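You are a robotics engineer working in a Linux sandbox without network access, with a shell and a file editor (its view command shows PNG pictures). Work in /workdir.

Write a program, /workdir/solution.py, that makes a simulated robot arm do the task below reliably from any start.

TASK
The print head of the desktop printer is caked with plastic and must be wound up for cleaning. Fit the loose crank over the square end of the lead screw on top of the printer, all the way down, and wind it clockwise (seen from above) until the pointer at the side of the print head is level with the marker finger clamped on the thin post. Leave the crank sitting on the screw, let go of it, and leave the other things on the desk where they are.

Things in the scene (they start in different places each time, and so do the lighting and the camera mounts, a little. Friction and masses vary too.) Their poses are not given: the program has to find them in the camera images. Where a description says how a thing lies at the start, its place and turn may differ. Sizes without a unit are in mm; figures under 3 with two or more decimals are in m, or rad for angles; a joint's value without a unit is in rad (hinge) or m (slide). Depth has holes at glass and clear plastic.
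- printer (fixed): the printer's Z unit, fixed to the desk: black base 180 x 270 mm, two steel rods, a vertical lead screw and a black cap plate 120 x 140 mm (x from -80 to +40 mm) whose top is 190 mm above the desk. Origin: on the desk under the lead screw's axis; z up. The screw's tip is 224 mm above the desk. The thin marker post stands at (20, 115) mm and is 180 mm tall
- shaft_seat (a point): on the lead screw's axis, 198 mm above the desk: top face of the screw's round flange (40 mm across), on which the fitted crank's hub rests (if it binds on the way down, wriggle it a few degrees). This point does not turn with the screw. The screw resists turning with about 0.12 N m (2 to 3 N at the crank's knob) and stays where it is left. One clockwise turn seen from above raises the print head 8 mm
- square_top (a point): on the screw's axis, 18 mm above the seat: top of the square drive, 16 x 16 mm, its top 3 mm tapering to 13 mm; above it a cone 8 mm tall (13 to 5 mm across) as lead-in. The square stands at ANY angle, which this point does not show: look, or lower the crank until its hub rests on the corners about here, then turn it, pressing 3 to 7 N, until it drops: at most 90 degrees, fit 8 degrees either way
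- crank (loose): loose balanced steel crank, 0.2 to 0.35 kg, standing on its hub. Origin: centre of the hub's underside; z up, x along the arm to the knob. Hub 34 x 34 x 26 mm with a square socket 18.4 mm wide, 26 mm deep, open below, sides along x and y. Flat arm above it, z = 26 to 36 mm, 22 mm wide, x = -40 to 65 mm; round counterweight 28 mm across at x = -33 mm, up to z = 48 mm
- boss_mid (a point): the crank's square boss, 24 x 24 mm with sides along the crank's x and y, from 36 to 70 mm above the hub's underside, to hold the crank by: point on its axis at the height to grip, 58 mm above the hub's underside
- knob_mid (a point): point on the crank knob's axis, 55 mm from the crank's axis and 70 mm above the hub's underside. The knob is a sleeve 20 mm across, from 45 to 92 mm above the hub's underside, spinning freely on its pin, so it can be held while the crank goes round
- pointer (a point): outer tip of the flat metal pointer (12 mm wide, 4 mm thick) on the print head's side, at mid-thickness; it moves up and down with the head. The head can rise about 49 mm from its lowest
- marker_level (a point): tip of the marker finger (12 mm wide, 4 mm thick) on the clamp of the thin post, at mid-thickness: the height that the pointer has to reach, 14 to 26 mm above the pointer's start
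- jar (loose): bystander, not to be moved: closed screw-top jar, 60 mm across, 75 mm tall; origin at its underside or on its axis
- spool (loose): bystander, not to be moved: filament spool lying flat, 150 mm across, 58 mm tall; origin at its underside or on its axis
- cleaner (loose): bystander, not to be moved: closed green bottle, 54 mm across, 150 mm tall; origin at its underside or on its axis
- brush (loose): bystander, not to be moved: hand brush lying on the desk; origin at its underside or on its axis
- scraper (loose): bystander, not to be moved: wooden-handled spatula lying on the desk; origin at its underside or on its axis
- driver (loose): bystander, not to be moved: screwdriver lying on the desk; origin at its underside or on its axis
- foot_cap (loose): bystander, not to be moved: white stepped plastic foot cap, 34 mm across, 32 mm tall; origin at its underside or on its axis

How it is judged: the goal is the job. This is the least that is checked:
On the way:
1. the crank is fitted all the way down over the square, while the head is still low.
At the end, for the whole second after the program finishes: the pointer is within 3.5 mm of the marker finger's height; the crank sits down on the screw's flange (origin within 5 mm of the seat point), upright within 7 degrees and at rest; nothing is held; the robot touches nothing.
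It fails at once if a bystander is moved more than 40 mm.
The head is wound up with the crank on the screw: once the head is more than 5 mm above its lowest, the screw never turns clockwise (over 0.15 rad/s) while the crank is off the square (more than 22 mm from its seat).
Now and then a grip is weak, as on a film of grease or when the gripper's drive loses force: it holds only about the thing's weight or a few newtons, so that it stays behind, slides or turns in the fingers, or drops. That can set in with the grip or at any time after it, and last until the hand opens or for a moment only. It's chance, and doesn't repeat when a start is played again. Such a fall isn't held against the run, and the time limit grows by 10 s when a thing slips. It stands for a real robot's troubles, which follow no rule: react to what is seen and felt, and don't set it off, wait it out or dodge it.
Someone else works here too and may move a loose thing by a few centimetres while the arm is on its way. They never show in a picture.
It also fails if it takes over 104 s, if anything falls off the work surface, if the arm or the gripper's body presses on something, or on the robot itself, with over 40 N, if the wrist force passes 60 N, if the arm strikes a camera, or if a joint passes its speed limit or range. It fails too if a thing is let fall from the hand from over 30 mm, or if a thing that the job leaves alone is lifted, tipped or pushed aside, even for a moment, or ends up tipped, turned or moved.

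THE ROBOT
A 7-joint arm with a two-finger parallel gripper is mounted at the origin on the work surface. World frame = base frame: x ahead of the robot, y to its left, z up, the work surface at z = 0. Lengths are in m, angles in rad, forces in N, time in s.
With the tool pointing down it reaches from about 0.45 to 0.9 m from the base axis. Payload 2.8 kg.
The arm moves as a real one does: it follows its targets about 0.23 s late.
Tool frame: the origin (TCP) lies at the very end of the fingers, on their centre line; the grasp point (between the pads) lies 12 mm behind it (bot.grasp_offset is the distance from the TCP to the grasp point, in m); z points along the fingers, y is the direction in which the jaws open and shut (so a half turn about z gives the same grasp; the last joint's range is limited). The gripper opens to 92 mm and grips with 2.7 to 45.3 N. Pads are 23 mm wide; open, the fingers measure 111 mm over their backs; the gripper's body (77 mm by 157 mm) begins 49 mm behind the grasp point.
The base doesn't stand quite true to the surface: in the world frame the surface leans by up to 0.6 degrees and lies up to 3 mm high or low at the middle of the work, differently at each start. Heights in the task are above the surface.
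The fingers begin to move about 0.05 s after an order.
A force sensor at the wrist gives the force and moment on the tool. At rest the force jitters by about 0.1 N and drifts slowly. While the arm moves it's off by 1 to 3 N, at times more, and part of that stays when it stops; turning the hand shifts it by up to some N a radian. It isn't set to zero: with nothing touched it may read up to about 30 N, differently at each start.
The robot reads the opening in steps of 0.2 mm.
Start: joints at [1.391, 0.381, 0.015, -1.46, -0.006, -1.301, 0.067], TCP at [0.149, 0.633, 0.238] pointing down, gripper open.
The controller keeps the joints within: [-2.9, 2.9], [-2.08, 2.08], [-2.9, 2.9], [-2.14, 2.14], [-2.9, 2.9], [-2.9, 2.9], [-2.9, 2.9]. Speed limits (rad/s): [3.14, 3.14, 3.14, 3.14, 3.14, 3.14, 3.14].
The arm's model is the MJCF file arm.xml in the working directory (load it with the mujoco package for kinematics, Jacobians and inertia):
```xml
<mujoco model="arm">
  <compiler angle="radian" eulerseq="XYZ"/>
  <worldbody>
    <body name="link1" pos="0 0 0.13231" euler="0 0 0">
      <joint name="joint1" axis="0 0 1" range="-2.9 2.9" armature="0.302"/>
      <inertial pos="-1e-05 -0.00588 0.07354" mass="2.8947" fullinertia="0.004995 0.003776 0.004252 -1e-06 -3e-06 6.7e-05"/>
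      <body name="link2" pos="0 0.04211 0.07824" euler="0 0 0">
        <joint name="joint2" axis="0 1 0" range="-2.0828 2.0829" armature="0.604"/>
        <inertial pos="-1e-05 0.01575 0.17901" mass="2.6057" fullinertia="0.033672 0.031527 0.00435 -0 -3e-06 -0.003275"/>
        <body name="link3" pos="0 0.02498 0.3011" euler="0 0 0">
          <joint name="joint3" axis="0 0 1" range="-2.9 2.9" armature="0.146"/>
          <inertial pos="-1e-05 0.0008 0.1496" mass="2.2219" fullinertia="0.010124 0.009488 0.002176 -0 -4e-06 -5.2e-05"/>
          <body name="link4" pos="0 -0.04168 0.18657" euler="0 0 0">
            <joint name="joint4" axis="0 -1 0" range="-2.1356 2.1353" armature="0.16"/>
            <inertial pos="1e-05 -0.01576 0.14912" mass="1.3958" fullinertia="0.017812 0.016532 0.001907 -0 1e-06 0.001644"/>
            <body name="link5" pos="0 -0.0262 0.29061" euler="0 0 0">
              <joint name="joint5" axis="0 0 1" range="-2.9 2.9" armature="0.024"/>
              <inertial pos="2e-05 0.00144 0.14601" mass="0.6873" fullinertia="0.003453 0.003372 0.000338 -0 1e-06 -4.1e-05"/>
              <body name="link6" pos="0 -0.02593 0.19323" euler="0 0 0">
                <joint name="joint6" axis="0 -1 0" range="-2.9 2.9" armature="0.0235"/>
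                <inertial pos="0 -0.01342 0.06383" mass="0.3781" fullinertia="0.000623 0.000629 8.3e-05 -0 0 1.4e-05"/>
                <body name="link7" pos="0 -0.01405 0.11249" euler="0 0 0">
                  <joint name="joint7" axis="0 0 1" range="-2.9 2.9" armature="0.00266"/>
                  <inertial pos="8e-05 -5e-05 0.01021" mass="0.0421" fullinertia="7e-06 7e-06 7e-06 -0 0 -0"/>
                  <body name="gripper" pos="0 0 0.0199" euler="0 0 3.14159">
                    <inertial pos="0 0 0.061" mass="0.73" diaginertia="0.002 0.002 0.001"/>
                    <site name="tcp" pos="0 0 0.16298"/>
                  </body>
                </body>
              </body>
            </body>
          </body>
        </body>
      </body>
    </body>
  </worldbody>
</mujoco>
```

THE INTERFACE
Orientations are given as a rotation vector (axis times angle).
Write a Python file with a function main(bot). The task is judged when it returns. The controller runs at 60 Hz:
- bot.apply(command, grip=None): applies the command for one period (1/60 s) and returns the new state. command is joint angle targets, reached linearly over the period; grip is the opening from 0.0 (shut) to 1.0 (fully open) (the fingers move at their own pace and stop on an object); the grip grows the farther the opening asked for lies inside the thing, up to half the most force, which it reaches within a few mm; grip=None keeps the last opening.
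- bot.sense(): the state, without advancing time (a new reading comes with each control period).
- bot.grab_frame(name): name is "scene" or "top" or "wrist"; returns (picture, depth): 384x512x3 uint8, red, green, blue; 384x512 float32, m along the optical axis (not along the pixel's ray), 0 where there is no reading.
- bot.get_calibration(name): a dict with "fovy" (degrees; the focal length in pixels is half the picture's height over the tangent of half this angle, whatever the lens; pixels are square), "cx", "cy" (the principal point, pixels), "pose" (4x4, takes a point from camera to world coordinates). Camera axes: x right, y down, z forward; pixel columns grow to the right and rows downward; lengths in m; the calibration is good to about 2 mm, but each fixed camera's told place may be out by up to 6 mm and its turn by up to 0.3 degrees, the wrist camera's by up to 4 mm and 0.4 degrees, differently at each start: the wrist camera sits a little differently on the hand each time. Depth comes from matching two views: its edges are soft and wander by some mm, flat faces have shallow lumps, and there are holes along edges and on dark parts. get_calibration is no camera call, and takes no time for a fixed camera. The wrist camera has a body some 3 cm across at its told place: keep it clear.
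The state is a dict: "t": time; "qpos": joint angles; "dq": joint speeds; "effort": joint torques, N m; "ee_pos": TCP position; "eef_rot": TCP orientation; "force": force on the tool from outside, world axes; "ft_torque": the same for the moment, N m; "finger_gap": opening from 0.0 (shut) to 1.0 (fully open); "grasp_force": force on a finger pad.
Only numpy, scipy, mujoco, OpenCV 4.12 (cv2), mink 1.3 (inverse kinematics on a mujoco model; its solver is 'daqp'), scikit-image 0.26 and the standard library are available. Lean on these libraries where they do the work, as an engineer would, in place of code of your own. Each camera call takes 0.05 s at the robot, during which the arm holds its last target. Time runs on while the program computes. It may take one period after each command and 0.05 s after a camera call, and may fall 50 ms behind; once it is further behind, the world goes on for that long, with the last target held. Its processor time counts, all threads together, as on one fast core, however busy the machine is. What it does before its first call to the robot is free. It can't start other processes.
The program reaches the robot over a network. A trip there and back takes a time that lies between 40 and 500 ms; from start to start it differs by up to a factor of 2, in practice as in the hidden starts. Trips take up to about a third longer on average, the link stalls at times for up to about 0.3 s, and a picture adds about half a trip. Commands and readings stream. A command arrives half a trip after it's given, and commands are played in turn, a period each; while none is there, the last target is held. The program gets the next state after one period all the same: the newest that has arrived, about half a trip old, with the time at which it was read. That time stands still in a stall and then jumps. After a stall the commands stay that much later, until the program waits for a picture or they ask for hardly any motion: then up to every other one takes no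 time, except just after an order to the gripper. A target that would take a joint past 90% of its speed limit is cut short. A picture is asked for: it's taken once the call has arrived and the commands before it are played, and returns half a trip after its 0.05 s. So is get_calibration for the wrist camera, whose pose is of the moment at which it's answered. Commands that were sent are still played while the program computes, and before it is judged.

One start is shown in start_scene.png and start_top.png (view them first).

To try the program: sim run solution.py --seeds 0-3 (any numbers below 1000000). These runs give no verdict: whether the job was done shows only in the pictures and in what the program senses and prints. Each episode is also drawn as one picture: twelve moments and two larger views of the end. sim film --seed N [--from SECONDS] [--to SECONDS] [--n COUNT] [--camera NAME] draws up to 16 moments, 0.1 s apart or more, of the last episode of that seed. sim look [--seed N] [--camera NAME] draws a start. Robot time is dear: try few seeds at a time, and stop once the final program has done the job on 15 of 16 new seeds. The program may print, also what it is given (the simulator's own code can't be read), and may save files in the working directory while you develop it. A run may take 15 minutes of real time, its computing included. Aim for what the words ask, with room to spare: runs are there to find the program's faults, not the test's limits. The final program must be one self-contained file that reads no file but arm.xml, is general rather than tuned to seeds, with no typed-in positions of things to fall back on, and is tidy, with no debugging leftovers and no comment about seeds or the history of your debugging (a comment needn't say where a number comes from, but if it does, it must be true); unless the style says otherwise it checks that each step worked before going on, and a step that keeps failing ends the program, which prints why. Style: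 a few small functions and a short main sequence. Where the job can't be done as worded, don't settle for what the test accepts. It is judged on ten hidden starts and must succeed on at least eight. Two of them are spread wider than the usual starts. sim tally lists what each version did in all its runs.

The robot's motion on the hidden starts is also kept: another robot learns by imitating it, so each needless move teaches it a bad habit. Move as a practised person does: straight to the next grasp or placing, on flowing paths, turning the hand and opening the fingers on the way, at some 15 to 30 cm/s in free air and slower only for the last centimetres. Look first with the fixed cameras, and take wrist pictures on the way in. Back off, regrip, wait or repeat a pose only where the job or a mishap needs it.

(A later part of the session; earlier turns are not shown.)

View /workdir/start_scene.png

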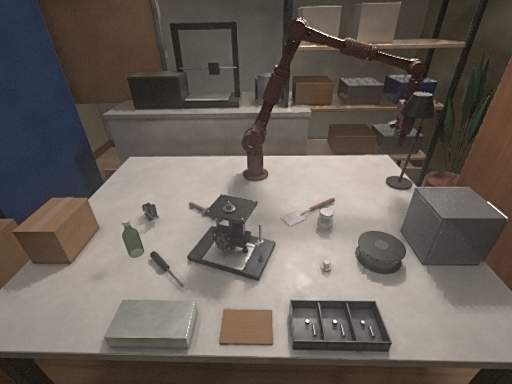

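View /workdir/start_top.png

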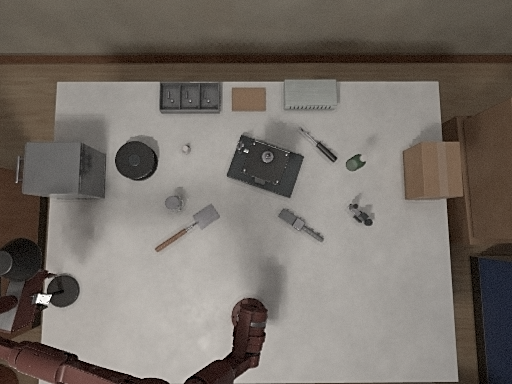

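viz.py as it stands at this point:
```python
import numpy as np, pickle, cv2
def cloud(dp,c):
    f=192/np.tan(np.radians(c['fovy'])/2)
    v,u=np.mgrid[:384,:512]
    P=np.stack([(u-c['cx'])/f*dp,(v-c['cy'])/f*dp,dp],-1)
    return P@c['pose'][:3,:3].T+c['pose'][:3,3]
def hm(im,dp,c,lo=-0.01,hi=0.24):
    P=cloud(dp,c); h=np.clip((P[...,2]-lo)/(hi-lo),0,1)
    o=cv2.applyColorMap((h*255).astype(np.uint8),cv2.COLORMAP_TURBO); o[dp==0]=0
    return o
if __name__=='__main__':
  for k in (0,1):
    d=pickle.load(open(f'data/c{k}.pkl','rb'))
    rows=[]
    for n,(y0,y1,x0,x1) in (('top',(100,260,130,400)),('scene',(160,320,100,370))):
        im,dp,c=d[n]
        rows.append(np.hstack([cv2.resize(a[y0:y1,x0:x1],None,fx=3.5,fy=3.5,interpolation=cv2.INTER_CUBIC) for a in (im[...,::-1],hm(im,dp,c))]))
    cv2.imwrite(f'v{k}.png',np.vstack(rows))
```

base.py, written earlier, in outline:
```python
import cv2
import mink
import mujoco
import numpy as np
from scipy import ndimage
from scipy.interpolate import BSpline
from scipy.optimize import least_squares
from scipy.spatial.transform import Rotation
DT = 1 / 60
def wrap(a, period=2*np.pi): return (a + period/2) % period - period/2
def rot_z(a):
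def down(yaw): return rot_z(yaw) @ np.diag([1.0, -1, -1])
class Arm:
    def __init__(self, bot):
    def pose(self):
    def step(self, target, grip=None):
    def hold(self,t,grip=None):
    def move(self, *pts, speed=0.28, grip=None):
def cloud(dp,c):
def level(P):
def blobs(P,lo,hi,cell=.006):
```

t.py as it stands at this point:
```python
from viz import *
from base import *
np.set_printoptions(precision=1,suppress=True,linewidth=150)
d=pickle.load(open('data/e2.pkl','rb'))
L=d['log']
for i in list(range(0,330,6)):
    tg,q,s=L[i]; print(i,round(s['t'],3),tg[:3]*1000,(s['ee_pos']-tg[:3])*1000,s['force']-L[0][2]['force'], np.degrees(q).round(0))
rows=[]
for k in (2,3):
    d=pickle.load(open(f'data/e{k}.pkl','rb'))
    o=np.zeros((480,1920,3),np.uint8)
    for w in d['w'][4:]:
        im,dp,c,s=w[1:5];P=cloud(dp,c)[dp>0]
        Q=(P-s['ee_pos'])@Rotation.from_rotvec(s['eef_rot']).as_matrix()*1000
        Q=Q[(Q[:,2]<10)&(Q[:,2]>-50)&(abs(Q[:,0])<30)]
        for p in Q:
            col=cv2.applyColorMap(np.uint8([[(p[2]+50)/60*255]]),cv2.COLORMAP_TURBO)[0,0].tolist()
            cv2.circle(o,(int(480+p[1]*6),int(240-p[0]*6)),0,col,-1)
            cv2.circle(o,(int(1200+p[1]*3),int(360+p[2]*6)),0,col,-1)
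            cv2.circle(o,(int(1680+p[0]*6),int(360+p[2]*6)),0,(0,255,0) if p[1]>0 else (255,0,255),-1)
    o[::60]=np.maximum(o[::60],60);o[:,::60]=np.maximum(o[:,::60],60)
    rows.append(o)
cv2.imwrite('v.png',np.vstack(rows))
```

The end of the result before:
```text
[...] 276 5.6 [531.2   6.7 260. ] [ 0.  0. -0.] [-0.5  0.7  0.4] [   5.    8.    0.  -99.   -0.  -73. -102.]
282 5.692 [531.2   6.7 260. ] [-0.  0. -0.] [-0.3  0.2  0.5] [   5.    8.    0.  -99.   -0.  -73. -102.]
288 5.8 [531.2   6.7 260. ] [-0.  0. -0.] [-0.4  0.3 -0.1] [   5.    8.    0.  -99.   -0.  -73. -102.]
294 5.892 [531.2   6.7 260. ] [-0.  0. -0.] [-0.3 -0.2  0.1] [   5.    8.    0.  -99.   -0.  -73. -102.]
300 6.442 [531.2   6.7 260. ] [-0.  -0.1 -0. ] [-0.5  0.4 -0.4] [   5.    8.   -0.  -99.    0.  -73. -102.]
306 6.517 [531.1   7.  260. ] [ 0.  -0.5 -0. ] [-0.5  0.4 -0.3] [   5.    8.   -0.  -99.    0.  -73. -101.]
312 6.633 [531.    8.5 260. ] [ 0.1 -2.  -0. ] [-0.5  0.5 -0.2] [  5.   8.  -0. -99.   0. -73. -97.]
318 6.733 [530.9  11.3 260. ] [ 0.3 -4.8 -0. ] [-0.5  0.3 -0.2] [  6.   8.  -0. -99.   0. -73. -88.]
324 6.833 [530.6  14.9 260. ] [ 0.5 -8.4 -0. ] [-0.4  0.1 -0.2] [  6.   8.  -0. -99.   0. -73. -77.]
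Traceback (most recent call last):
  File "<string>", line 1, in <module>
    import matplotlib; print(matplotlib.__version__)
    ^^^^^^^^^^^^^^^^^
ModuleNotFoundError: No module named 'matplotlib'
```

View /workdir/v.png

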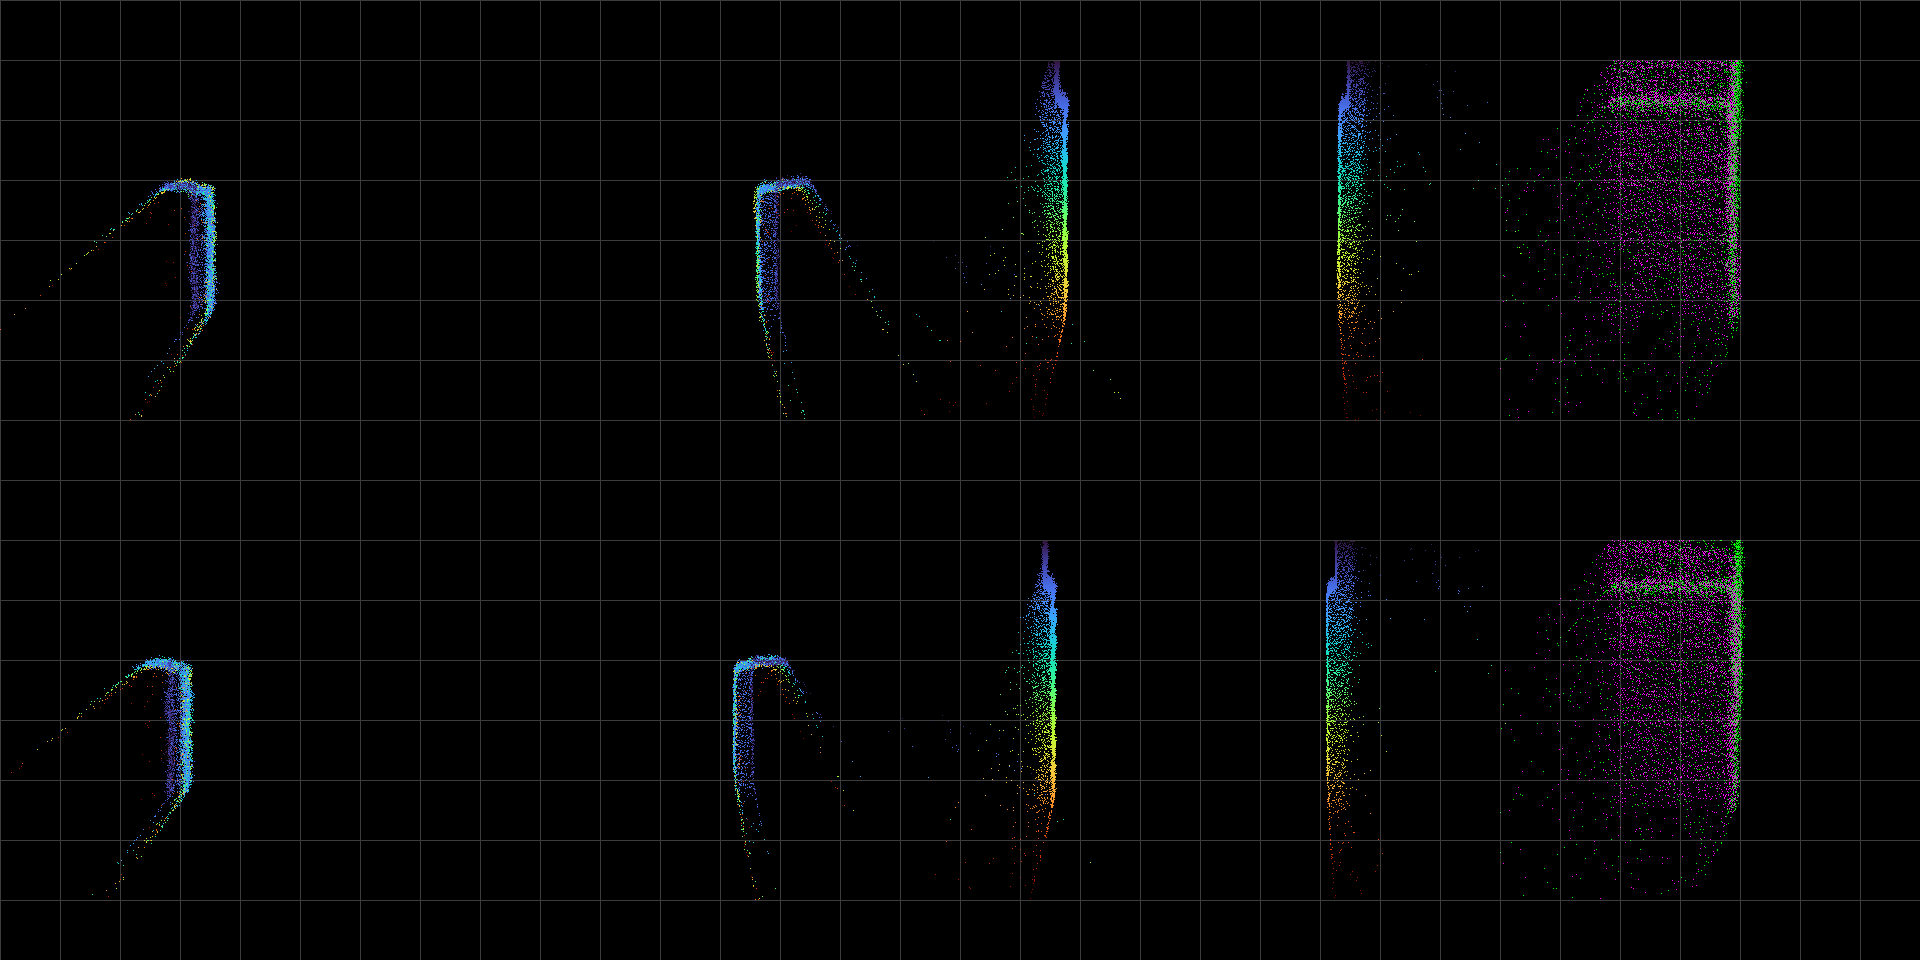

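```bash
cd /workdir; cat > t.py <<'E'
from viz import *
from base import *
from scipy import signal
np.set_printoptions(precision=3,suppress=True,linewidth=150)
for k in (2,3):
  d=pickle.load(open(f'data/e{k}.pkl','rb'))
  L=d['log']; T=np.array([l[2]['t'] for l in L]); br=[0]+list(np.where(np.diff(T)>.17)[0]+1)+[len(L)]
  print(br)
  for a,b in zip(br,br[1:]):
    if b-a<100: continue
    U=np.array([l[1] for l in L[a:b]]);Y=np.array([l[2]['qpos'] for l in L[a:b]]);t=T[a:b]-T[a]
    for j in (0,1,3,5,6):
      if np.ptp(U[:,j])<.1: continue
      tt=np.arange(b-a)*DT
      def f(p):
        y=signal.lsim(([1],[p[2],p[1],1]),U[:,j]-U[0,j],tt)[1]+U[0,j]
        return (np.interp(t-p[0],tt,y)-Y[:,j])[20:]
      r=least_squares(f,[.2,.15,.005],bounds=([0,0,1e-5],[1,1,1])); print(k,a,j,r.x.round(4),(r.fun.std()*1000).round(2))
E
python t.py
```

```bash
cd /workdir; cat > t2.py <<'E'
from viz import *
from base import *
np.set_printoptions(precision=2,suppress=True,linewidth=150)
def box(p,c,h):
    q=abs(p-c)-h; return np.linalg.norm(np.maximum(q,0),axis=1)+np.minimum(q.max(1),0)
for k in (2,3):
  d=pickle.load(open(f'data/e{k}.pkl','rb'));A=[];B=[]
  for w in d['w']:
    im,dp,c,s=w[1:5];P=cloud(dp,c)[dp>0];Rt=Rotation.from_rotvec(s['eef_rot']).as_matrix()
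    Q=(P-s['ee_pos'])@Rt*1000
    F=Q[(Q[:,2]<-10)&(Q[:,2]>-38)&(abs(Q[:,0])<20)&(abs(Q[:,1])<62)]
    m=abs(F[:,0])<5; yl,yr=np.median(F[m&(F[:,1]<0),1]),np.median(F[m&(F[:,1]>0),1])
    fx=[np.median(F[(F[:,0]>3)&(sg*(F[:,1]-y)>1.5)&(sg*(F[:,1]-y)<5),0]) for sg,y in((-1,yl),(1,yr))]
    print(w[0],'fing',np.array([yl,yr,(yl+yr)/2,*fx]))
    if w[0]=='crank': continue
    N=P[np.linalg.norm(P[:,:2]-d['pr'][:2],axis=1)<.12]; N=N[abs(N[:,2]-.195)<.04]
    b=N[abs(N[:,2]-np.median(N[:,2]))<.003]; co=np.linalg.lstsq(np.c_[b[:,:2]-d['pr'][:2],np.ones(len(b))],b[:,2],rcond=None)[0]
    h=N[:,2]-np.c_[N[:,:2]-d['pr'][:2],np.ones(len(N))]@co
    S=np.c_[N[:,:2],h][(h>.011)&(np.linalg.norm(N[:,:2]-d['pr'][:2],axis=1)<.03)]
    def sdf(p):
        X=(S-[p[0],p[1],0])@rot_z(p[2]);z=X[:,2]-.008
        half=np.interp(z,[.015,.018],[.008,.0065]); sq=np.maximum(np.max(abs(X[:,:2]),1)-half,z-.018)
        cone=np.maximum((np.hypot(X[:,0],X[:,1])-np.minimum(.0065,.0065-(z-.018)*.5))*.9,z-.026)
        return np.minimum(sq,cone)*1000
    rs=[least_squares(sdf,[*S[:,:2].mean(0),a],loss='soft_l1',f_scale=.5,x_scale=[.001,.001,.1]) for a in (0,.5,1)]; r=min(rs,key=lambda r:r.cost)
    fl=N[(h>.0045)&(np.linalg.norm(N[:,:2]-r.x[:2],axis=1)<.024)]
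    (cx,cy),rad=cv2.minEnclosingCircle(fl[:,:2].astype(np.float32))
    rc=cv2.minAreaRect(b[:,:2].astype(np.float32))
    print('   screw',r.x[:2]*1000,np.degrees(wrap(r.x[2],np.pi/2)).round(1),r.fun.std().round(2),len(S),'flange',np.array([cx,cy,rad])*1000,np.median(h[(h>.005)&(h<.011)]).round(4),'cap',co*1000,np.array(rc[1])*1000,round(rc[2],2))
    A.append(np.c_[np.eye(2),Rt[:2,:2]]);B.append(r.x[:2]*1000)
  x,res=np.linalg.lstsq(np.vstack(A),np.concatenate(B),rcond=None)[:2];print('axis,e',x,np.vstack(A)@x-np.concatenate(B))
E
python t2.py
```

```text
[0, np.int64(222), np.int64(297), np.int64(423), np.int64(492), 631]
2 0 0 [0.321 0.125 0.   ] 2.04
2 0 1 [0.23  0.207 0.015] 1.33
2 0 3 [0.283 0.16  0.003] 0.95
2 0 6 [0.225 0.206 0.015] 0.72
2 297 6 [0.164 0.234 0.018] 3.94
2 492 0 [0.275 0.166 0.001] 2.5
2 492 1 [0.325 0.137 0.   ] 0.73
2 492 5 [0.271 0.176 0.006] 1.78
2 492 6 [0.21  0.226 0.012] 4.99
[0, np.int64(236), np.int64(311), np.int64(437), np.int64(506), 653]
3 0 0 [0.283 0.164 0.001] 3.35
3 0 1 [0.3   0.141 0.001] 1.92
3 0 3 [0.296 0.146 0.   ] 2.04
3 0 6 [0.275 0.171 0.002] 3.75
3 311 6 [0.212 0.213 0.014] 1.87
3 506 0 [0.217 0.193 0.009] 2.38
3 506 1 [0.233 0.199 0.011] 0.73
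3 506 5 [0.3   0.135 0.   ] 0.85
3 506 6 [0.203 0.212 0.01 ] 2.57
```

```text
a fing [-44.28  47.06   1.39   8.06   7.98]
   screw [506.38 -45.09] -26.3 1.44 1182 flange [506.44 -46.63  22.52] 0.0079 cap [ -6.43   6.21 196.03] [132.77 181.77] 67.51
b fing [-44.74  46.45   0.86   8.64   8.84]
   screw [508.22 -43.08] -29.1 1.28 1253 flange [509.05 -44.63  22.7 ] 0.0079 cap [ -5.66   1.81 196.46] [152.24 179.54] 67.62
c fing [-45.01  46.23   0.61   8.54   8.61]
   screw [503.7  -39.14] -25.8 0.99 1457 flange [503.08 -39.02  21.74] 0.0079 cap [  0.06  13.47 195.42] [139.27 121.  ] 67.98
d fing [-45.03  46.29   0.63   9.72   9.67]
   screw [506.13 -36.95] -26.9 0.81 1332 flange [505.6  -36.68  21.14] 0.008 cap [  6.04  14.39 196.13] [139.55 120.04] 68.1
crank fing [-44.93  46.38   0.73   8.79   8.98]
axis,e [508.12 -40.25  -3.87  -0.53] [-0.22  1.47  0.55 -1.01  1.05  0.88 -1.38 -1.33]
a fing [-49.44  42.01  -3.72   8.83   9.  ]
   screw [586.47 -97.2 ] 37.7 1.18 1208 flange [586.39 -98.62  22.24] 0.0079 cap [-11.83  -2.37 191.68] [131.02 133.83] 11.46
b fing [-48.73  42.59  -3.07   9.24   9.75]
   screw [589.53 -97.29] 39.5 1.14 1220 flange [590.24 -98.47  22.55] 0.0079 cap [ -6.03  -3.23 192.05] [181.49 153.25] 11.63
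c fing [-49.    42.54  -3.23   8.98   9.43]
   screw [585.93 -90.17] 39.4 1.05 1394 flange [585.5  -90.9   21.23] 0.0079 cap [-10.3    2.49 191.67] [150.99 139.33] 11.31
d fing [-48.05  43.16  -2.45   8.98   9.17]
   screw [586.81 -91.44] 39.6 0.77 1288 flange [586.38 -91.21  20.78] 0.0079 cap [-10.55   3.45 191.82] [119.94 167.59] 11.36
crank fing [-48.87  42.45  -3.21   9.2    9.51]
axis,e [589.46 -93.53  -2.55  -3.31] [ 0.29  0.47 -0.09 -0.43  0.34 -0.65 -0.55  0.6 ]
```

```bash
cd /workdir; cat > t.py <<'E'
from viz import *
from base import *
np.set_printoptions(precision=0,suppress=True,linewidth=250,nanstr='.')
for k,ax,yaw,z in ((2,[.5034,-.0391],-22.0,.1954),(3,[.5857,-.0905],11.3,.1917)):
    d=pickle.load(open(f'data/e{k}.pkl','rb'))
    w=d['w'][2];im,dp,c=w[1:4];P=cloud(dp,c)[dp>0]
    Q=(P-[*ax,z-.19])@rot_z(np.radians(yaw))*1000;Q=Q[(Q[:,2]>60)&(Q[:,2]<150)]
    print('   ',' '.join(f'{y:5d}' for y in range(78,128,2)))
    for x in range(44,6,-2):
        r=[]
        for y in range(78,128,2):
            m=(abs(Q[:,0]-x)<1)&(abs(Q[:,1]-y)<1); r.append(f'{np.median(Q[m,2]):5.1f}' if m.sum()>1 else '    .')
        print(f'{x:3d}',' '.join(r))
E
python t.py
```

```text
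       78    80    82    84    86    88    90    92    94    96    98   100   102   104   106   108   110   112   114   116   118   120   122   124   126
 44     .     .     .     .     .     .     .     .     .     .     .     .     .     .     .     .     .     . 102.5 102.6 102.6 101.4     .     .     .
 42     .     .     .     .     .     .     .     .     .     .     .     .     .     .     .     .     .     . 104.2 106.2 105.2 100.7  76.9  78.4  70.1
 40     .     .     .     .     .     .     .     .     .     .     .     .     .     .     .     .     .     . 105.2 105.9 105.6 104.1     .  85.5     .
 38     .     .     .     .     .     .     .     .     .     .     .     .     . 101.1 100.8 101.3 102.8 104.2 105.8 106.5 105.8 104.6  96.7     .     .
 36     .     .     .     .     .     .     .     .     .     .     .     .     . 103.6 103.6 104.4 104.0 105.2 106.1 106.1 106.2 106.0 104.7  99.4  91.9
 34     .     .     .     .     .     .     .     .     .     .     .     .     . 102.9 104.6 104.0 104.3 105.6 105.9 105.4 105.4 105.0 104.8 100.7     .
 32     .     .     .     .     .     .     .     .     .     .     .     .     . 103.2 104.4 104.4 104.5 105.9 106.7 106.3 105.5     .  97.7     .  88.8
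 30     .     .     .     .     .     .     .     .     .     .     .     .     . 102.7 103.9 104.4 105.7 107.6 107.7 106.7 106.9 102.9  93.0     .     .
 28     .     .     .     .     .     .     .     .     .     .     .     .     .  92.8 102.5 105.8 106.8 107.3 107.3 107.1 106.8 106.7 103.9  86.6  78.3
 26  80.3  79.1  80.3  79.1     .     .  81.0  79.5  81.1  79.2     .     .     .     .  88.9 106.3 107.2 106.9 108.0 110.2 107.7 107.4 107.1 106.5  92.9
 24  82.5  80.8  82.5  83.4  82.4  81.7  83.2  82.7  82.9  82.0  71.1     .     .     .  84.2 105.6 107.2 107.4 127.0 139.1 126.3 112.2 107.9 107.2 101.7
 22  82.4  81.7  82.4  82.7  82.8  83.1  83.5  82.9  83.0  82.3  71.2     .     .     . 103.3 106.4 106.6 111.0 131.8     .     . 132.9 114.3 108.4 105.7
 20  82.4  82.5  82.3  82.8  83.1  82.9  83.4  82.7  83.4  82.9  72.0     .     .     . 104.1 106.9 107.3 110.6 133.6     .     .     .     . 112.0 104.8
 18  83.0  83.1  82.3  82.6  83.0  82.6  83.0  82.8  82.6  82.2  70.5     .     .     . 105.6 106.6 107.6 107.8 120.6     .     .     .     .     . 106.4
 16  80.5  79.6  80.3  81.3  82.3  81.9  82.1  81.5  81.1  79.5  67.7     .     .     .     . 102.0 107.1 107.8 114.6 132.6     .     .     .     .     .
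 14  73.4  73.5  74.7  76.9     .     .     .     .     .     .     .     .     .     .     .  95.4 105.9 107.6 108.0 116.2 135.7     .     .     .     .
 12     .  62.8  63.0  66.0  70.6     .     .  70.1  67.5  67.0     .     .     .     .     .     .  93.1 106.4 107.0 108.4 116.2     .     .     .     .
 10     .     .     .     .     .     .     .     .     .     .     .     .     .     .     .     .     .  94.4     .  98.0 100.4     .     .     .     .
  8     .     .     .     .     .     .     .     .     .     .     .     .     .     .     .     .     .     .  93.8     .     .     .     .     .     .
       78    80    82    84    86    88    90    92    94    96    98   100   102   104   106   108   110   112   114   116   118   120   122   124   126
 44     .     .     .     .     .     .     .     .     .     .     .     .     .     .     .     .     .     .     .     .     .     .     .     .     .
 42     .     .     .     .     .     .     .     .     .     .     .     .     .     .     .     .     .     .  96.9 100.5  92.7  99.0     .     .     .
 40     .     .     .     .     .     .     .     .     .     .     .     .     .     .     .     .     .     . 104.6 105.6 105.2 104.3  93.3     .     .
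 38     .     .     .     .     .     .     .     .     .     .     .     .     .     .     .     .     .     . 105.2 105.7 105.7 100.2     .     .     .
 36     .     .     .     .     .     .     .     .     .     .     .     .     . 101.9 101.1 101.3 103.4 103.8 104.9 106.3 106.3 103.0  97.1     .     .
 34     .     .     .     .     .     .     .     .     .     .     .     .     . 101.2 103.9 104.3 104.0 104.5 105.8 106.5 106.2 105.0 103.7  98.3     .
 32     .     .     .     .     .     .     .     .     .     .     .     .     . 102.2 104.4 103.9 103.7 104.1 105.6 106.4 106.2 105.1 104.1     .     .
 30     .     .     .     .     .     .     .     .     .     .     .     . 100.8 103.4 104.1 104.2 104.3 105.5 106.4 106.3 105.8 102.1  98.8  92.9     .
 28     .     .     .     .     .     .     .     .     .     .     .     . 100.3 103.2 105.0 104.1 105.0 107.4 107.1 107.8 106.4 102.9  93.1     .     .
 26     .     .     .     .     .     .     .     .     .     .     .     .     .  98.8 103.0 104.6 106.8 106.6 107.9 107.2 107.4 107.3 105.1  93.2  78.2
 24  78.7  78.6  78.7  77.3  76.2  78.8     .  79.7  72.2  75.7     .     .     .  89.5  98.2 105.1 106.8 107.1 108.0 109.5 107.5 106.9 106.6 106.3  95.4
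 22  81.4  81.1  82.1  81.5  82.3  82.4  81.0  81.6  81.1  78.6     .     .     .  69.1 101.9 106.0 107.2 129.9 124.6 124.3 120.1 108.8 107.1 106.7 103.3
 20  82.1  81.9  81.7  81.5  82.4  81.8  82.0  81.8  81.1  80.9  68.7     .     .     . 102.7 106.5 106.7 124.2     .     .     . 112.4 113.5 107.9 101.4
 18  81.8  82.0  81.5  81.4  81.5  81.1  82.3  81.5  81.8  80.4  71.3     .     .     . 105.5 106.5 106.9 126.9     .     .     .     .     . 117.1     .
 16  82.1  81.6  81.7  81.1  80.5  81.1  81.0  80.9  81.7  79.5  70.1     .     .     .  99.9 106.5 106.9 111.0 140.6     .     .     .     .     .     .
 14  79.9  80.2  80.2  75.3  74.2  77.4  78.3  77.2  79.8  76.3     .     .     .     .  93.2 104.4 106.9 107.0 110.3 129.2     .     .     .     .     .
 12  68.2  68.9  70.6  63.9     .     .     .  69.3     .  70.9  64.5     .     .     .     .  99.7 105.6 107.4 108.1 111.3 141.8     .     .     .     .
 10     .     .     .     .     .     .     .     .     .     .     .     .     .     .     .     .  87.5 100.6 106.1 106.9 113.2     .     .     .     .
  8     .     .     .     .     .     .     .     .     .     .     .     .     .     .     .     .  64.3     .     . 102.1     .     . 133.7     .     .
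```

```bash
cd /workdir; cat > solution.py <<'E'
"""Fit the crank on the printer's lead screw and wind the head up to the marker.

A pose, of the hand or of the crank, is (x, y, z, yaw, pitch): the hand points
straight down and the crank stands upright at pitch 0. Units are m, rad, N, s.
"""
from collections import namedtuple

import cv2
import mink
import mujoco
import numpy as np
from scipy import ndimage
from scipy.interpolate import BSpline
from scipy.optimize import least_squares
from scipy.spatial.transform import Rotation

# Arm and gripper
DT = 1 / 60
LAG = (0.21, 0.014)          # the arm follows as 1 / (1 + LAG[0] s + LAG[1] s^2)
FREE_SPEED = 0.28
TURN_RADIUS = 0.17           # path length that a radian of hand turn counts for
WRIST_RANGE = 2.75           # usable hand yaw either side of the arm's heading
FULL_GAP = 0.092
PAD_HALF_WIDTH = 0.0115
FLIP = np.diag([1.0, -1.0, -1.0])

# Crank, in its own frame
BOSS_WIDTH, BOSS_GRIP = 0.024, 0.0465       # grip heights are those of the TCP
KNOB_WIDTH, KNOB_GRIP = 0.020, 0.062
KNOB_RADIUS, KNOB_TOP = 0.055, 0.092

# Printer, in its own frame
CAP_SIZE, CAP_TOP, CAP_CENTRE = (0.120, 0.140), 0.190, -0.020
SEAT, SQUARE_TOP, SCREW_TIP = 0.198, 0.216, 0.224
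RISE_PER_TURN = 0.008
POINTER_PATCH = ((0.016, 0.024), (0.083, 0.095))    # x and y ranges of the top faces
MARKER_PATCH = ((0.028, 0.036), (0.105, 0.111))

WIND_RATE = 2.5              # rad/s
LEVEL_TOLERANCE = 0.0018
TRIES = 4

Printer = namedtuple("Printer", "origin yaw")


class Mishap(Exception):
    """A step did not work; the message says how."""


# ---------------------------------------------------------------- geometry

def wrap(angle, period=2 * np.pi):
    return (angle + period / 2) % period - period / 2


def turn(yaw, pitch=0.0):
    return Rotation.from_euler("ZY", [yaw, pitch]).as_matrix()


def heading(point):
    return np.arctan2(point[1], point[0])


def raised(pose, height):
    return pose + [0, 0, height, 0, 0]


def near(points, centre, radius):
    return points[np.hypot(*(points[:, :2] - centre[:2]).T) < radius]


def thinned(points, count):
    return points[::len(points) // count + 1]


def in_frame(points, pose):
    return (points - pose[:3]) @ turn(*pose[3:])


def on_printer(printer, x, y, z, yaw=0.0):
    return np.r_[printer.origin + turn(printer.yaw) @ [x, y, z], printer.yaw + yaw, 0.0]


def box_distance(p, centre, half):
    q = np.abs(p - centre) - half
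    return np.linalg.norm(np.maximum(q, 0), axis=1) + np.minimum(q.max(axis=1), 0)


def cylinder_distance(p, x, radius, low, high):
    flat = np.c_[np.hypot(p[:, 0] - x, p[:, 1]), p[:, 2]]
    return box_distance(flat, (0, (low + high) / 2), (radius, (high - low) / 2))


def crank_distance(p):
    """Signed distance to the crank: hub, arm, boss, counterweight and knob."""
    return np.min([box_distance(p, (0, 0, 0.013), (0.017, 0.017, 0.013)),
                   box_distance(p, (0.0125, 0, 0.031), (0.0525, 0.011, 0.005)),
                   box_distance(p, (0, 0, 0.053), (0.012, 0.012, 0.017)),
                   cylinder_distance(p, -0.033, 0.014, 0.026, 0.048),
                   cylinder_distance(p, KNOB_RADIUS, 0.010, 0.045, KNOB_TOP)], axis=0)


def screw_distance(p):
    """Signed distance to the screw's end: flange, square and cone."""
    z = p[:, 2]
    half = np.interp(z, [SQUARE_TOP - 0.003, SQUARE_TOP], [0.008, 0.0065])
    radius = np.interp(z, [SQUARE_TOP, SCREW_TIP], [0.0065, 0.0025])
    return np.min([cylinder_distance(p, 0, 0.020, CAP_TOP, SEAT),
                   np.maximum(np.abs(p[:, :2]).max(axis=1) - half, z - SQUARE_TOP),
                   np.maximum(np.hypot(p[:, 0], p[:, 1]) - radius, z - SCREW_TIP)], axis=0)


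def fit_shape(distance, points, guess, free):
    """Refine the `free` entries of a pose. Returns it and the points' misfits."""
    def pose_of(values):
        pose = np.array(guess, float)
        pose[free] = values
        return pose

    points = thinned(points, 700)
    fit = least_squares(lambda v: distance(in_frame(points, pose_of(v))), np.array(guess)[free],
                        loss="cauchy", f_scale=0.001, max_nfev=20, ftol=1e-3, gtol=None,
                        x_scale=np.array([1, 1, 1, 30, 30])[free])
    return pose_of(fit.x), np.abs(fit.fun)


# ---------------------------------------------------------------- the arm

class Arm:
    """Cartesian moves of the hand, and the wrist camera."""

    def __init__(self, bot):
        model = mujoco.MjModel.from_xml_path("arm.xml")
        self.config = mink.Configuration(model)
        self.hand_task = mink.FrameTask("tcp", "site", 1.0, 0.5)
        self.elbow_task = mink.PostureTask(model, [0, 0, 0.02, 0, 0, 0, 0])
        self.elbow_task.set_target(np.zeros(model.nq))
        self.limits = [mink.ConfigurationLimit(model)]
        self.bot = bot
        self.lens = bot.get_calibration("wrist")
        self.state = bot.sense()
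        self.config.update(self.state["qpos"])
        self.target = np.zeros(5)
        self.target = self.pose
        self.mount = np.linalg.inv(self.tool_frame()) @ self.lens["pose"]
        self.mount_trimmed = False

    def tool_frame(self):
        frame = np.eye(4)
        frame[:3, :3] = Rotation.from_rotvec(self.state["eef_rot"]).as_matrix()
        frame[:3, 3] = self.state["ee_pos"]
        return frame

    @property
    def pose(self):
        yaw, pitch, _ = Rotation.from_matrix(self.tool_frame()[:3, :3] @ FLIP).as_euler("ZYX")
        return np.r_[self.state["ee_pos"], self.target[3] + wrap(yaw - self.target[3]), pitch]

    @property
    def gap(self):
        return self.state["finger_gap"] * FULL_GAP

    def holds(self, width):
        return abs(self.gap - width) < 0.003

    def step(self, pose, gap=None):
        self.target = np.array(pose)
        rotation = mink.SO3.from_matrix(turn(*pose[3:]) @ FLIP)
        self.hand_task.set_target(mink.SE3.from_rotation_and_translation(rotation, pose[:3]))
        for _ in range(2):
            speed = mink.solve_ik(self.config, [self.hand_task, self.elbow_task], DT, "daqp",
                                  damping=1e-6, limits=self.limits)
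            self.config.integrate_inplace(speed, DT)
        self.state = self.bot.apply(self.config.q, None if gap is None else gap / FULL_GAP)

    def wait(self, done, timeout, gap=None):
        for _ in range(round(timeout / DT)):
            self.step(self.target, gap)
            if done():
                return True
        return False

    def is_still(self):
        return np.abs(self.state["dq"]).max() < 0.03

    def move(self, *poses, speed=FREE_SPEED, creep=(0.0, 1.0), gap=None, stop=None):
        """Sweep past `poses` to the last; `creep` is the (length, speed) of a slow finish.

        If stop() comes true, comes to rest where the hand then is and returns False.
        """
        corners = np.array([self.target, *poses])
        degree = min(len(poses), 2)
        knots = np.r_[[0] * degree, np.linspace(0, 1, len(corners) - degree + 1), [1] * degree]
        curve = BSpline(knots, corners, degree)(np.linspace(0, 1, 300))
        steps = np.linalg.norm(np.diff(curve, axis=0) * [1, 1, 1, TURN_RADIUS, TURN_RADIUS], axis=1)
        left = np.cumsum(steps[::-1])[::-1]
        times = np.r_[0, np.cumsum(steps / np.where(left <= creep[0], creep[1], speed))]
        ticks = eased(times[-1])
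        for pose in with_lead(np.array([np.interp(ticks, times, c) for c in curve.T]).T):
            self.step(pose, gap)
            if stop and stop():
                self.halt()
                return False
        return True

    def halt(self):
        for pose in np.linspace(self.target, self.pose, 10):
            self.step(pose)

    def close_on(self, width):
        """Shut the fingers and tell whether they stopped on something this wide."""
        self.wait(lambda: self.state["grasp_force"] > 10 or self.gap < width - 0.006, 1.5, gap=0.0)
        return self.holds(width)

    def open_to(self, gap):
        start = self.gap
        self.wait(lambda: self.gap > min(start + 0.002, gap - 0.001), 1.5, gap=gap)

    def look(self):
        """World points seen by the wrist camera, without those on the fingers."""
        for _ in range(TRIES):
            _, depth = self.bot.grab_frame("wrist")
            self.state = self.bot.sense()
            if np.abs(self.state["dq"]).max() < 0.1:
                break
            self.wait(self.is_still, 1.0)
        points = unproject(depth, self.lens, self.mount)
        if not self.mount_trimmed and self.gap > FULL_GAP - 0.004:
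            error = mount_error(points)
            self.mount[:3, 3] -= error
            points -= error
            self.mount_trimmed = True
        x, y, z = points.T
        fingers = (z < 0.004) & (np.abs(x) < PAD_HALF_WIDTH + 0.004) & (np.abs(y) > self.gap / 2 - 0.002)
        frame = self.tool_frame()
        return points[~fingers & (z > -0.052)] @ frame[:3, :3].T + frame[:3, 3]


def eased(duration, ramp=0.5):
    """Progress from 0 to `duration` at each period, starting and ending smoothly."""
    cruise = max(round(duration / DT), 6)
    rate = np.convolve(np.ones(cruise), np.hanning(round(ramp / DT)))
    return np.cumsum(rate) / rate.sum() * duration


def with_lead(path):
    """The targets that make the lagging arm follow `path` on time."""
    padded = np.pad(path, ((2, 3), (0, 0)), mode="edge")
    speed = np.gradient(padded, DT, axis=0)
    return (padded + LAG[0] * speed + LAG[1] * np.gradient(speed, DT, axis=0))[2:]


# ---------------------------------------------------------------- seeing

def unproject(depth, lens, frame):
    focal = depth.shape[0] / 2 / np.tan(np.radians(lens["fovy"]) / 2)
    rows, columns = np.nonzero(depth)
    z = depth[rows, columns]
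    rays = np.c_[(columns - lens["cx"]) / focal * z, (rows - lens["cy"]) / focal * z, z]
    return rays @ frame[:3, :3].T + frame[:3, 3]


def mount_error(points):
    """How far the open fingers seem to be from their true place in the tool frame."""
    x, y, z = points[(np.abs(points[:, 2] + 0.024) < 0.014) & (np.abs(points[:, 0]) < 0.02)].T
    faces, fronts = [], []
    for side in (-1, 1):
        pad = (np.abs(x) < 0.005) & (np.abs(side * y - FULL_GAP / 2) < 0.012)
        if pad.sum() < 30:
            return np.zeros(3)
        faces.append(np.median(y[pad]))
        fronts.append(np.median(x[(x > 0.003) & (np.abs(side * (y - faces[-1]) - 0.003) < 0.002)]))
    return np.array([np.mean(fronts) - PAD_HALF_WIDTH, np.mean(faces), 0.0])


def desk_view(bot):
    """Points within reach seen by the top camera, with z measured from the desk."""
    lens = bot.get_calibration("top")
    points = unproject(bot.grab_frame("top")[1], lens, lens["pose"])
    reach = np.hypot(points[:, 0], points[:, 1])
    points = points[(points[:, 0] > 0.15) & (reach > 0.3) & (reach < 0.9) & (points[:, 2] > -0.04)]
    desk = thinned(points[points[:, 2] < 0.03], 3000)
    for _ in range(4):
        terms = np.c_[desk[:, :2], np.ones(len(desk))]
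        plane = np.linalg.lstsq(terms, desk[:, 2], rcond=None)[0]
        misfit = np.abs(terms @ plane - desk[:, 2])
        desk = desk[misfit < 3 * np.median(misfit)]
    points[:, 2] -= points[:, :2] @ plane[:2] + plane[2]
    return points


def height_map(points, cell):
    """Highest z in each cell of a grid, the grid's corner, and each point's cell."""
    corner = points[:, :2].min(axis=0)
    cells = tuple(((points[:, :2] - corner) / cell).round().astype(int).T)
    heights = np.zeros([c.max() + 1 for c in cells])
    np.maximum.at(heights, cells, points[:, 2])
    return heights, corner, cells


def outline(points):
    """Centre, (short, long) sides and the short sides' direction of a flat rectangle."""
    centre, sides, angle = cv2.minAreaRect(points[:, :2].astype(np.float32))
    return np.array(centre), np.sort(sides), np.radians(angle + 90 * (sides[0] > sides[1]))


def find_printer(points):
    """The printer, from its cap plate and the screw that stands off the plate's centre."""
    high = points[np.abs(points[:, 2] - CAP_TOP - 0.012) < 0.026]
    heights, _, cells = height_map(high, 0.005)
    labels = ndimage.label(heights > 0)[0][cells]
    for label in np.flatnonzero(np.bincount(labels) > 300):
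        cap = high[labels == label]
        centre, sides, yaw = outline(cap)
        if np.abs(sides - CAP_SIZE).max() < 0.018:
            middle = near(cap, centre, 0.04)
            screw = middle[np.argsort(middle[:, 2])[-20:], :2].mean(axis=0)
            yaw = heading(screw - centre) + wrap(yaw - heading(screw - centre), np.pi)
            return Printer(np.r_[centre, 0] - CAP_CENTRE * turn(yaw)[:, 0], wrap(yaw))
    raise Mishap("the printer is not to be seen")


def spot_crank(points, floor):
    """Rough pose of the crank standing at height `floor`, by its height profile."""
    cell, margin = 0.004, 40
    heights, corner, _ = height_map(points - [0, 0, floor], cell)
    heights = np.pad(heights, margin)
    tops = [(0, 0, KNOB_TOP), (-0.027, 0, 0.036), (-0.049, 0, 0.070), (-0.061, 0, 0.070), (-0.088, 0, 0.048)]
    beside = [(x, y, 0) for x in (0, -0.027, -0.055, -0.088) for y in (-0.028, 0.028)]
    probes = np.array(2 * tops + beside + [(0.026, 0, 0), (-0.118, 0, 0)])
    knobs = np.argwhere(np.abs(heights - KNOB_TOP + 0.005) < 0.018)
    best = (np.inf, None)
    for yaw in np.radians(np.arange(-180, 180, 6)) if len(knobs) else ():
        spots = knobs[:, None] + ((probes @ turn(yaw).T)[:, :2] / cell).round().astype(int)
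        misfit = np.minimum(np.abs(heights[spots[..., 0], spots[..., 1]] - probes[:, 2]), 0.03).mean(axis=1)
        if misfit.min() < best[0]:
            knob = corner + (knobs[misfit.argmin()] - margin) * cell
            best = (misfit.min(), np.r_[knob - KNOB_RADIUS * turn(yaw)[:2, 0], floor, yaw, 0])
    print("spot", best)
    if best[0] > 0.011:
        raise Mishap("no upright crank is to be seen")
    return best[1]


def measure_crank(points, guess, free):
    """Exact pose of the crank near `guess`, from wrist camera points."""
    points = near(points, guess, 0.09)
    local = in_frame(points, guess)
    points = points[(crank_distance(local) < 0.012) & (local[:, 2] > 0.008)]
    if len(points) > 300:
        pose, misfit = fit_shape(crank_distance, points, guess, free)
        print("crank", pose.round(4), (pose - guess).round(4), len(points), np.mean(misfit < 0.002))
        if np.mean(misfit < 0.002) > 0.6:
            return pose
    raise Mishap("the crank is not where it was expected")


def measure_printer(points, rough):
    """Exact pose of the printer and the angle of the square, from wrist camera points."""
    around = near(points, rough.origin, 0.05)
    level = np.median(around[np.abs(around[:, 2] - CAP_TOP) < 0.015, 2])
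    cap = near(points[np.abs(points[:, 2] - level) < 0.003], on_printer(rough, CAP_CENTRE, 0, 0), 0.105)
    yaw_error = wrap(outline(cap)[2] - rough.yaw, np.pi / 2)
    end = around[(around[:, 2] > level + 0.004) & (around[:, 2] < level + 0.038)]
    flange = end[end[:, 2] < level + 0.011]
    if len(flange) < 300:
        raise Mishap("the screw is not to be seen")
    guess = np.r_[np.median(flange[:, :2], axis=0), level - CAP_TOP]
    end = near(end, guess, 0.027)
    fits = [fit_shape(screw_distance, end, np.r_[guess, angle, 0], [0, 1, 2, 3]) for angle in (0, np.pi / 6, np.pi / 3)]
    screw, misfit = min(fits, key=lambda fit: np.minimum(fit[1], 0.002).mean())
    print("screw", screw.round(4), (screw[:3] - rough.origin).round(4), yaw_error, np.mean(misfit < 0.002))
    if np.mean(misfit < 0.002) < 0.6:
        raise Mishap("the screw is not to be seen")
    return Printer(screw[:3], rough.yaw + (yaw_error if abs(yaw_error) < 0.07 else 0)), screw[3]


def read_gauge(points, printer):
    """How far the pointer is below the marker finger, or None if either is hidden."""
    x, y, z = in_frame(near(points, on_printer(printer, 0.025, 0.1, 0), 0.03), on_printer(printer, 0, 0, 0)).T
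    tops = []
    for (x0, x1), (y0, y1) in (POINTER_PATCH, MARKER_PATCH):
        patch = z[(x > x0) & (x < x1) & (y > y0) & (y < y1) & (z > 0.06) & (z < 0.15)]
        print("patch", len(patch), np.percentile(patch, [10, 50, 90]).round(4) if len(patch) else None)
        if len(patch) < 15:
            return None
        tops.append(np.median(patch))
    return tops[1] - tops[0]


# ---------------------------------------------------------------- the steps

def viewpoint(printer, height):
    """Hand pose from which the wrist camera sees the screw, the pointer and the marker."""
    return on_printer(printer, -0.050, 0.045, height, yaw=0.38)


def grip_yaw(crank, before, after):
    """The hand yaw along the crank's arm that needs least turning on the way."""
    yaws = crank[3] + np.pi * np.arange(-3, 4)
    yaws = yaws[np.abs(yaws - heading(crank)) < WRIST_RANGE]
    return yaws[np.argmin(np.abs(yaws - before) + np.abs(yaws - after))]


def way_to(start, goal, printer):
    """Poses to sweep past so as to clear the printer, if it lies on the way."""
    line = goal - start
    length = np.hypot(*line[:2])
    along = (printer.origin - start[:3])[:2] @ line[:2] / length ** 2
    vias = []
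    if 0 < along < 1:
        for share in (along - 0.15 / length, along + 0.18 / length):
            via = start + np.clip(share, 0.1, 0.9) * line
            via[2] = SCREW_TIP + 0.045
            vias.append(via)
    return [*vias, goal]


def drawn_in(pose):
    """The hand pulled toward the base, clear of what stands beside it at the start."""
    return np.r_[pose[:2] * 0.42 / np.hypot(*pose[:2]), pose[2:]]


def pushed(arm, limit):
    """A test of whether the hand meets more than `limit` from below, from now on."""
    rest = arm.state["force"][2]
    return lambda: arm.state["force"][2] - rest > limit


def pick_up(arm, crank, printer, first):
    """Grip the standing crank by its boss. Returns the crank's pose."""
    after = viewpoint(printer, 0)[3]
    hover = np.r_[crank[:2], crank[2] + KNOB_TOP + 0.04, grip_yaw(crank, arm.target[3], after), 0]
    leave = drawn_in(arm.target) if first else raised(arm.target, 0.08)
    arm.move(leave, *way_to(leave, hover, printer), gap=FULL_GAP)
    points = arm.look()
    floor = np.median(near(points, crank, 0.1)[:, 2])
    crank = measure_crank(points, spot_crank(near(points, crank, 0.16), floor), [0, 1, 2, 3])
    grip = raised(crank, BOSS_GRIP)
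    grip[3] = hover[3] + wrap(crank[3] - hover[3], np.pi)
    if not arm.move(raised(grip, 0.065), raised(grip, 0.04), grip, speed=0.18, creep=(0.03, 0.1),
                    gap=0.062, stop=pushed(arm, 8)):
        raise Mishap("the fingers landed on something")
    if not arm.close_on(BOSS_WIDTH):
        raise Mishap("the fingers missed the boss")
    return crank


def carry(arm, crank, printer):
    """Bring the crank beside the screw. Returns where it should then be."""
    start, goal = arm.target, viewpoint(printer, SCREW_TIP + BOSS_GRIP + 0.016)
    over = start + 0.35 * (goal - start)
    over[2] = goal[2]
    if not arm.move(raised(start, 0.17), over, goal, stop=lambda: not arm.holds(BOSS_WIDTH)):
        raise Mishap("the crank slipped from the fingers")
    return np.r_[goal[:3] + turn(goal[3] - start[3]) @ (crank - start)[:3], crank[3] + goal[3] - start[3], 0]


def fit_on_screw(arm, crank, printer, square):
    """Lower the held crank over the square. Returns where it should then be."""
    hand = arm.pose
    seat = np.r_[on_printer(printer, 0, 0, SEAT)[:3], crank[3] + wrap(square - crank[3], np.pi / 2), 0]
    rotation = turn(*seat[3:]) @ turn(*crank[3:]).T
    goal = np.r_[seat[:3] + rotation @ (hand - crank)[:3], hand[3] + seat[3] - crank[3], 0]
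    clear = SCREW_TIP - SEAT
    arm.move(raised(goal, clear + 0.014), raised(goal, clear + 0.002), speed=0.2)
    ok = arm.move(raised(goal, -0.002), speed=0.025, stop=pushed(arm, 6))
    arm.wait(lambda: False, 0.6)
    print("fit", ok, (arm.pose - goal).round(4))
    return seat


def wind(arm, crank, printer, rise):
    """Take the knob and turn the crank until the head has risen by `rise`."""
    centre = np.r_[on_printer(printer, 0, 0, SEAT + KNOB_GRIP)[:3], arm.target[3], 0]

    def circle(angles):
        return centre + KNOB_RADIUS * np.c_[np.cos(angles), np.sin(angles), np.zeros((len(angles), 3))]

    arm.move(circle([crank[3]])[0], speed=0.2)
    if not arm.close_on(KNOB_WIDTH):
        raise Mishap("the fingers missed the knob")
    sweep = -2 * np.pi * rise / RISE_PER_TURN
    angles = crank[3] + np.sign(sweep) * WIND_RATE * eased(abs(sweep) / WIND_RATE)
    for pose in with_lead(circle(angles)):
        arm.step(pose)
        if not arm.holds(KNOB_WIDTH):
            raise Mishap("the knob slipped from the fingers")


def main(bot):
    arm = Arm(bot)
    desk = desk_view(bot)
    printer = find_printer(desk)
    crank = pick_up(arm, spot_crank(desk, 0.0), printer, True)
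    crank = carry(arm, crank, printer)
    points = arm.look()
    crank = measure_crank(points, crank, [0, 1, 2, 4])
    printer, square = measure_printer(points, printer)
    rise = read_gauge(points, printer)
    print("rise", rise)
    crank = fit_on_screw(arm, crank, printer, square)
    arm.open_to(0.046)
    crank = measure_crank(arm.look(), crank, [0, 1, 2, 3])
    wind(arm, crank, printer, rise)
    arm.open_to(0.046)
    arm.move(raised(arm.target, 0.055), viewpoint(printer, SEAT + KNOB_TOP + 0.025))
    points = arm.look()
    print("left", read_gauge(points, printer))
    measure_crank(points, spot_crank(near(points, printer.origin, 0.1), printer.origin[2] + SEAT), [0, 1, 2, 3, 4])
E
cat > rec.py <<'E'

import pickle, traceback, time
_main = main
class Rec:
    def __init__(s, b): s.b=b; s.log=[]; s.frames=[]; s.grasp_offset=b.grasp_offset; s.cal={}
    def apply(s,q,g=None):
        st=s.b.apply(q,g); s.log.append((np.array(q),g,st)); return st
    def sense(s): return s.b.sense()
    def grab_frame(s,n):
        r=s.b.grab_frame(n); st=s.b.sense(); s.frames.append((n,*r,st,len(s.log))); print('PIC',n,round(st['t'],2),'dq',np.abs(st['dq']).max().round(3)); return r
    def get_calibration(s,n):
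        s.cal[n]=s.b.get_calibration(n); return s.cal[n]
def main(bot):
    np.set_printoptions(suppress=True,linewidth=200)
    r=Rec(bot); s0=bot.sense()
    try: _main(r)
    except Exception: print(traceback.format_exc())
    finally:
        name='data/r%d.pkl'%(abs(s0['force'][0])*1e4%1e4); print('saved',name)
        pickle.dump(dict(log=r.log,frames=r.frames,cal=r.cal,s0=s0),open(name,'wb'))
E
cat > t.py <<'E'
from solution import *
import pickle,time
for k in (2,3):
    d=pickle.load(open(f'data/e{k}.pkl','rb'))
    class B:
        def get_calibration(s,n): return d[n][2]
        def grab_frame(s,n): return d[n][:2]
    t=time.time();P=desk_view(B());pr=find_printer(P);print(pr);cr=spot_crank(P,0);print('T',time.time()-t)
    for w in d['w']:
        t=time.time();P=unproject(w[2],w[3],w[3]['pose']);P=P[P[:,2]<w[4]['ee_pos'][2]-.005]
        if w[0]=='crank': measure_crank(P,spot_crank(near(P,cr,.16),np.median(near(P,cr,.1)[:,2])),[0,1,2,3])
        else: p,_=measure_printer(P,pr);print(read_gauge(P,p))
        print('T',time.time()-t)
E
OMP_NUM_THREADS=1 python t.py
```

```text
Printer(origin=array([ 0.51193272, -0.03909756,  0.        ]), yaw=np.float64(-0.38652946955939216))
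spot (np.float64(0.0023918647443652535), array([0.50168843, 0.23691824, 0.        , 0.9424778 , 0.        ]))
T 0.028806209564208984
screw [ 0.5063 -0.0451  0.0061 -0.453   0.    ] [-0.0056 -0.006   0.0061] -0.007741809288860146 0.9835082458770614
patch 150 [0.0804 0.0817 0.0827]
patch 87 [0.1023 0.1033 0.1048]
0.021663378403734806
T 0.06389737129211426
screw [ 0.5082 -0.043   0.0065 -0.4943  0.    ] [-0.0037 -0.0039  0.0065] -0.0005966812422322221 0.9829642248722317
patch 134 [0.0789 0.0812 0.0823]
patch 8 [0.1078 0.1148 0.1316]
None
T 0.06155681610107422
screw [ 0.5038 -0.039   0.0054 -0.4617  0.    ] [-0.0081  0.0001  0.0054] -0.007825033072925258 0.9718076285240465
patch 162 [0.0814 0.0829 0.0839]
patch 104 [0.0892 0.1042 0.1053]
0.021356780008584514
T 0.05107903480529785
screw [ 0.5061 -0.0369  0.0062 -0.4594  0.    ] [-0.0058  0.0022  0.0062] 0.004326837823052099 0.9855769230769231
patch 4 [0.1358 0.1373 0.1408]
None
T 0.0518646240234375
spot (np.float64(0.0009259222778514535), array([0.48310182, 0.23315736, 0.00682824, 0.9424778 , 0.        ]))
crank [0.4914 0.2339 0.0067 0.9111 0.    ] [ 0.0083  0.0008 -0.0001 -0.0314  0.    ] 6793 0.9264705882352942
T 0.07345390319824219
Printer(origin=array([ 0.58569673, -0.08488542,  0.        ]), yaw=np.float64(0.22593511338651373))
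spot (np.float64(0.002392783715324755), array([ 0.43836947, -0.44799015,  0.        ,  0.52359878,  0.        ]))
T 0.02172231674194336
screw [ 0.5864 -0.0972  0.0017  0.6579  0.    ] [ 0.0007 -0.0123  0.0017] -0.025889038365094486 0.9677938808373591
patch 147 [0.075  0.0811 0.0822]
patch 79 [0.1023 0.1041 0.1051]
0.022976008923227875
T 0.04425692558288574
screw [ 0.5894 -0.0973  0.0021  0.706   0.    ] [ 0.0037 -0.0124  0.0021] -0.022955832740481186 0.9807692307692307
patch 123 [0.08   0.081  0.0819]
patch 11 [0.1163 0.1403 0.1463]
None
T 0.047057151794433594
screw [ 0.5858 -0.0901  0.0016  0.6893  0.    ] [ 0.0001 -0.0052  0.0016] -0.0286211753274066 0.973568281938326
patch 155 [0.0763 0.0815 0.0825]
patch 98 [0.101 0.104 0.105]
0.022489847365685045
T 0.04312491416931152
screw [ 0.5868 -0.0913  0.0017  0.6897  0.    ] [ 0.0011 -0.0064  0.0017] -0.02770870975891837 0.9802306425041186
patch 1 [0.1292 0.1292 0.1292]
None
T 0.0375974178314209
spot (np.float64(0.0013455732176490397), array([ 0.43217512, -0.46234278,  0.0025139 ,  0.41887902,  0.        ]))
crank [ 0.4351 -0.4592  0.0023  0.5323  0.    ] [ 0.0029  0.0032 -0.0002  0.1134  0.    ] 7142 0.9307692307692308
T 0.05978798866271973
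```

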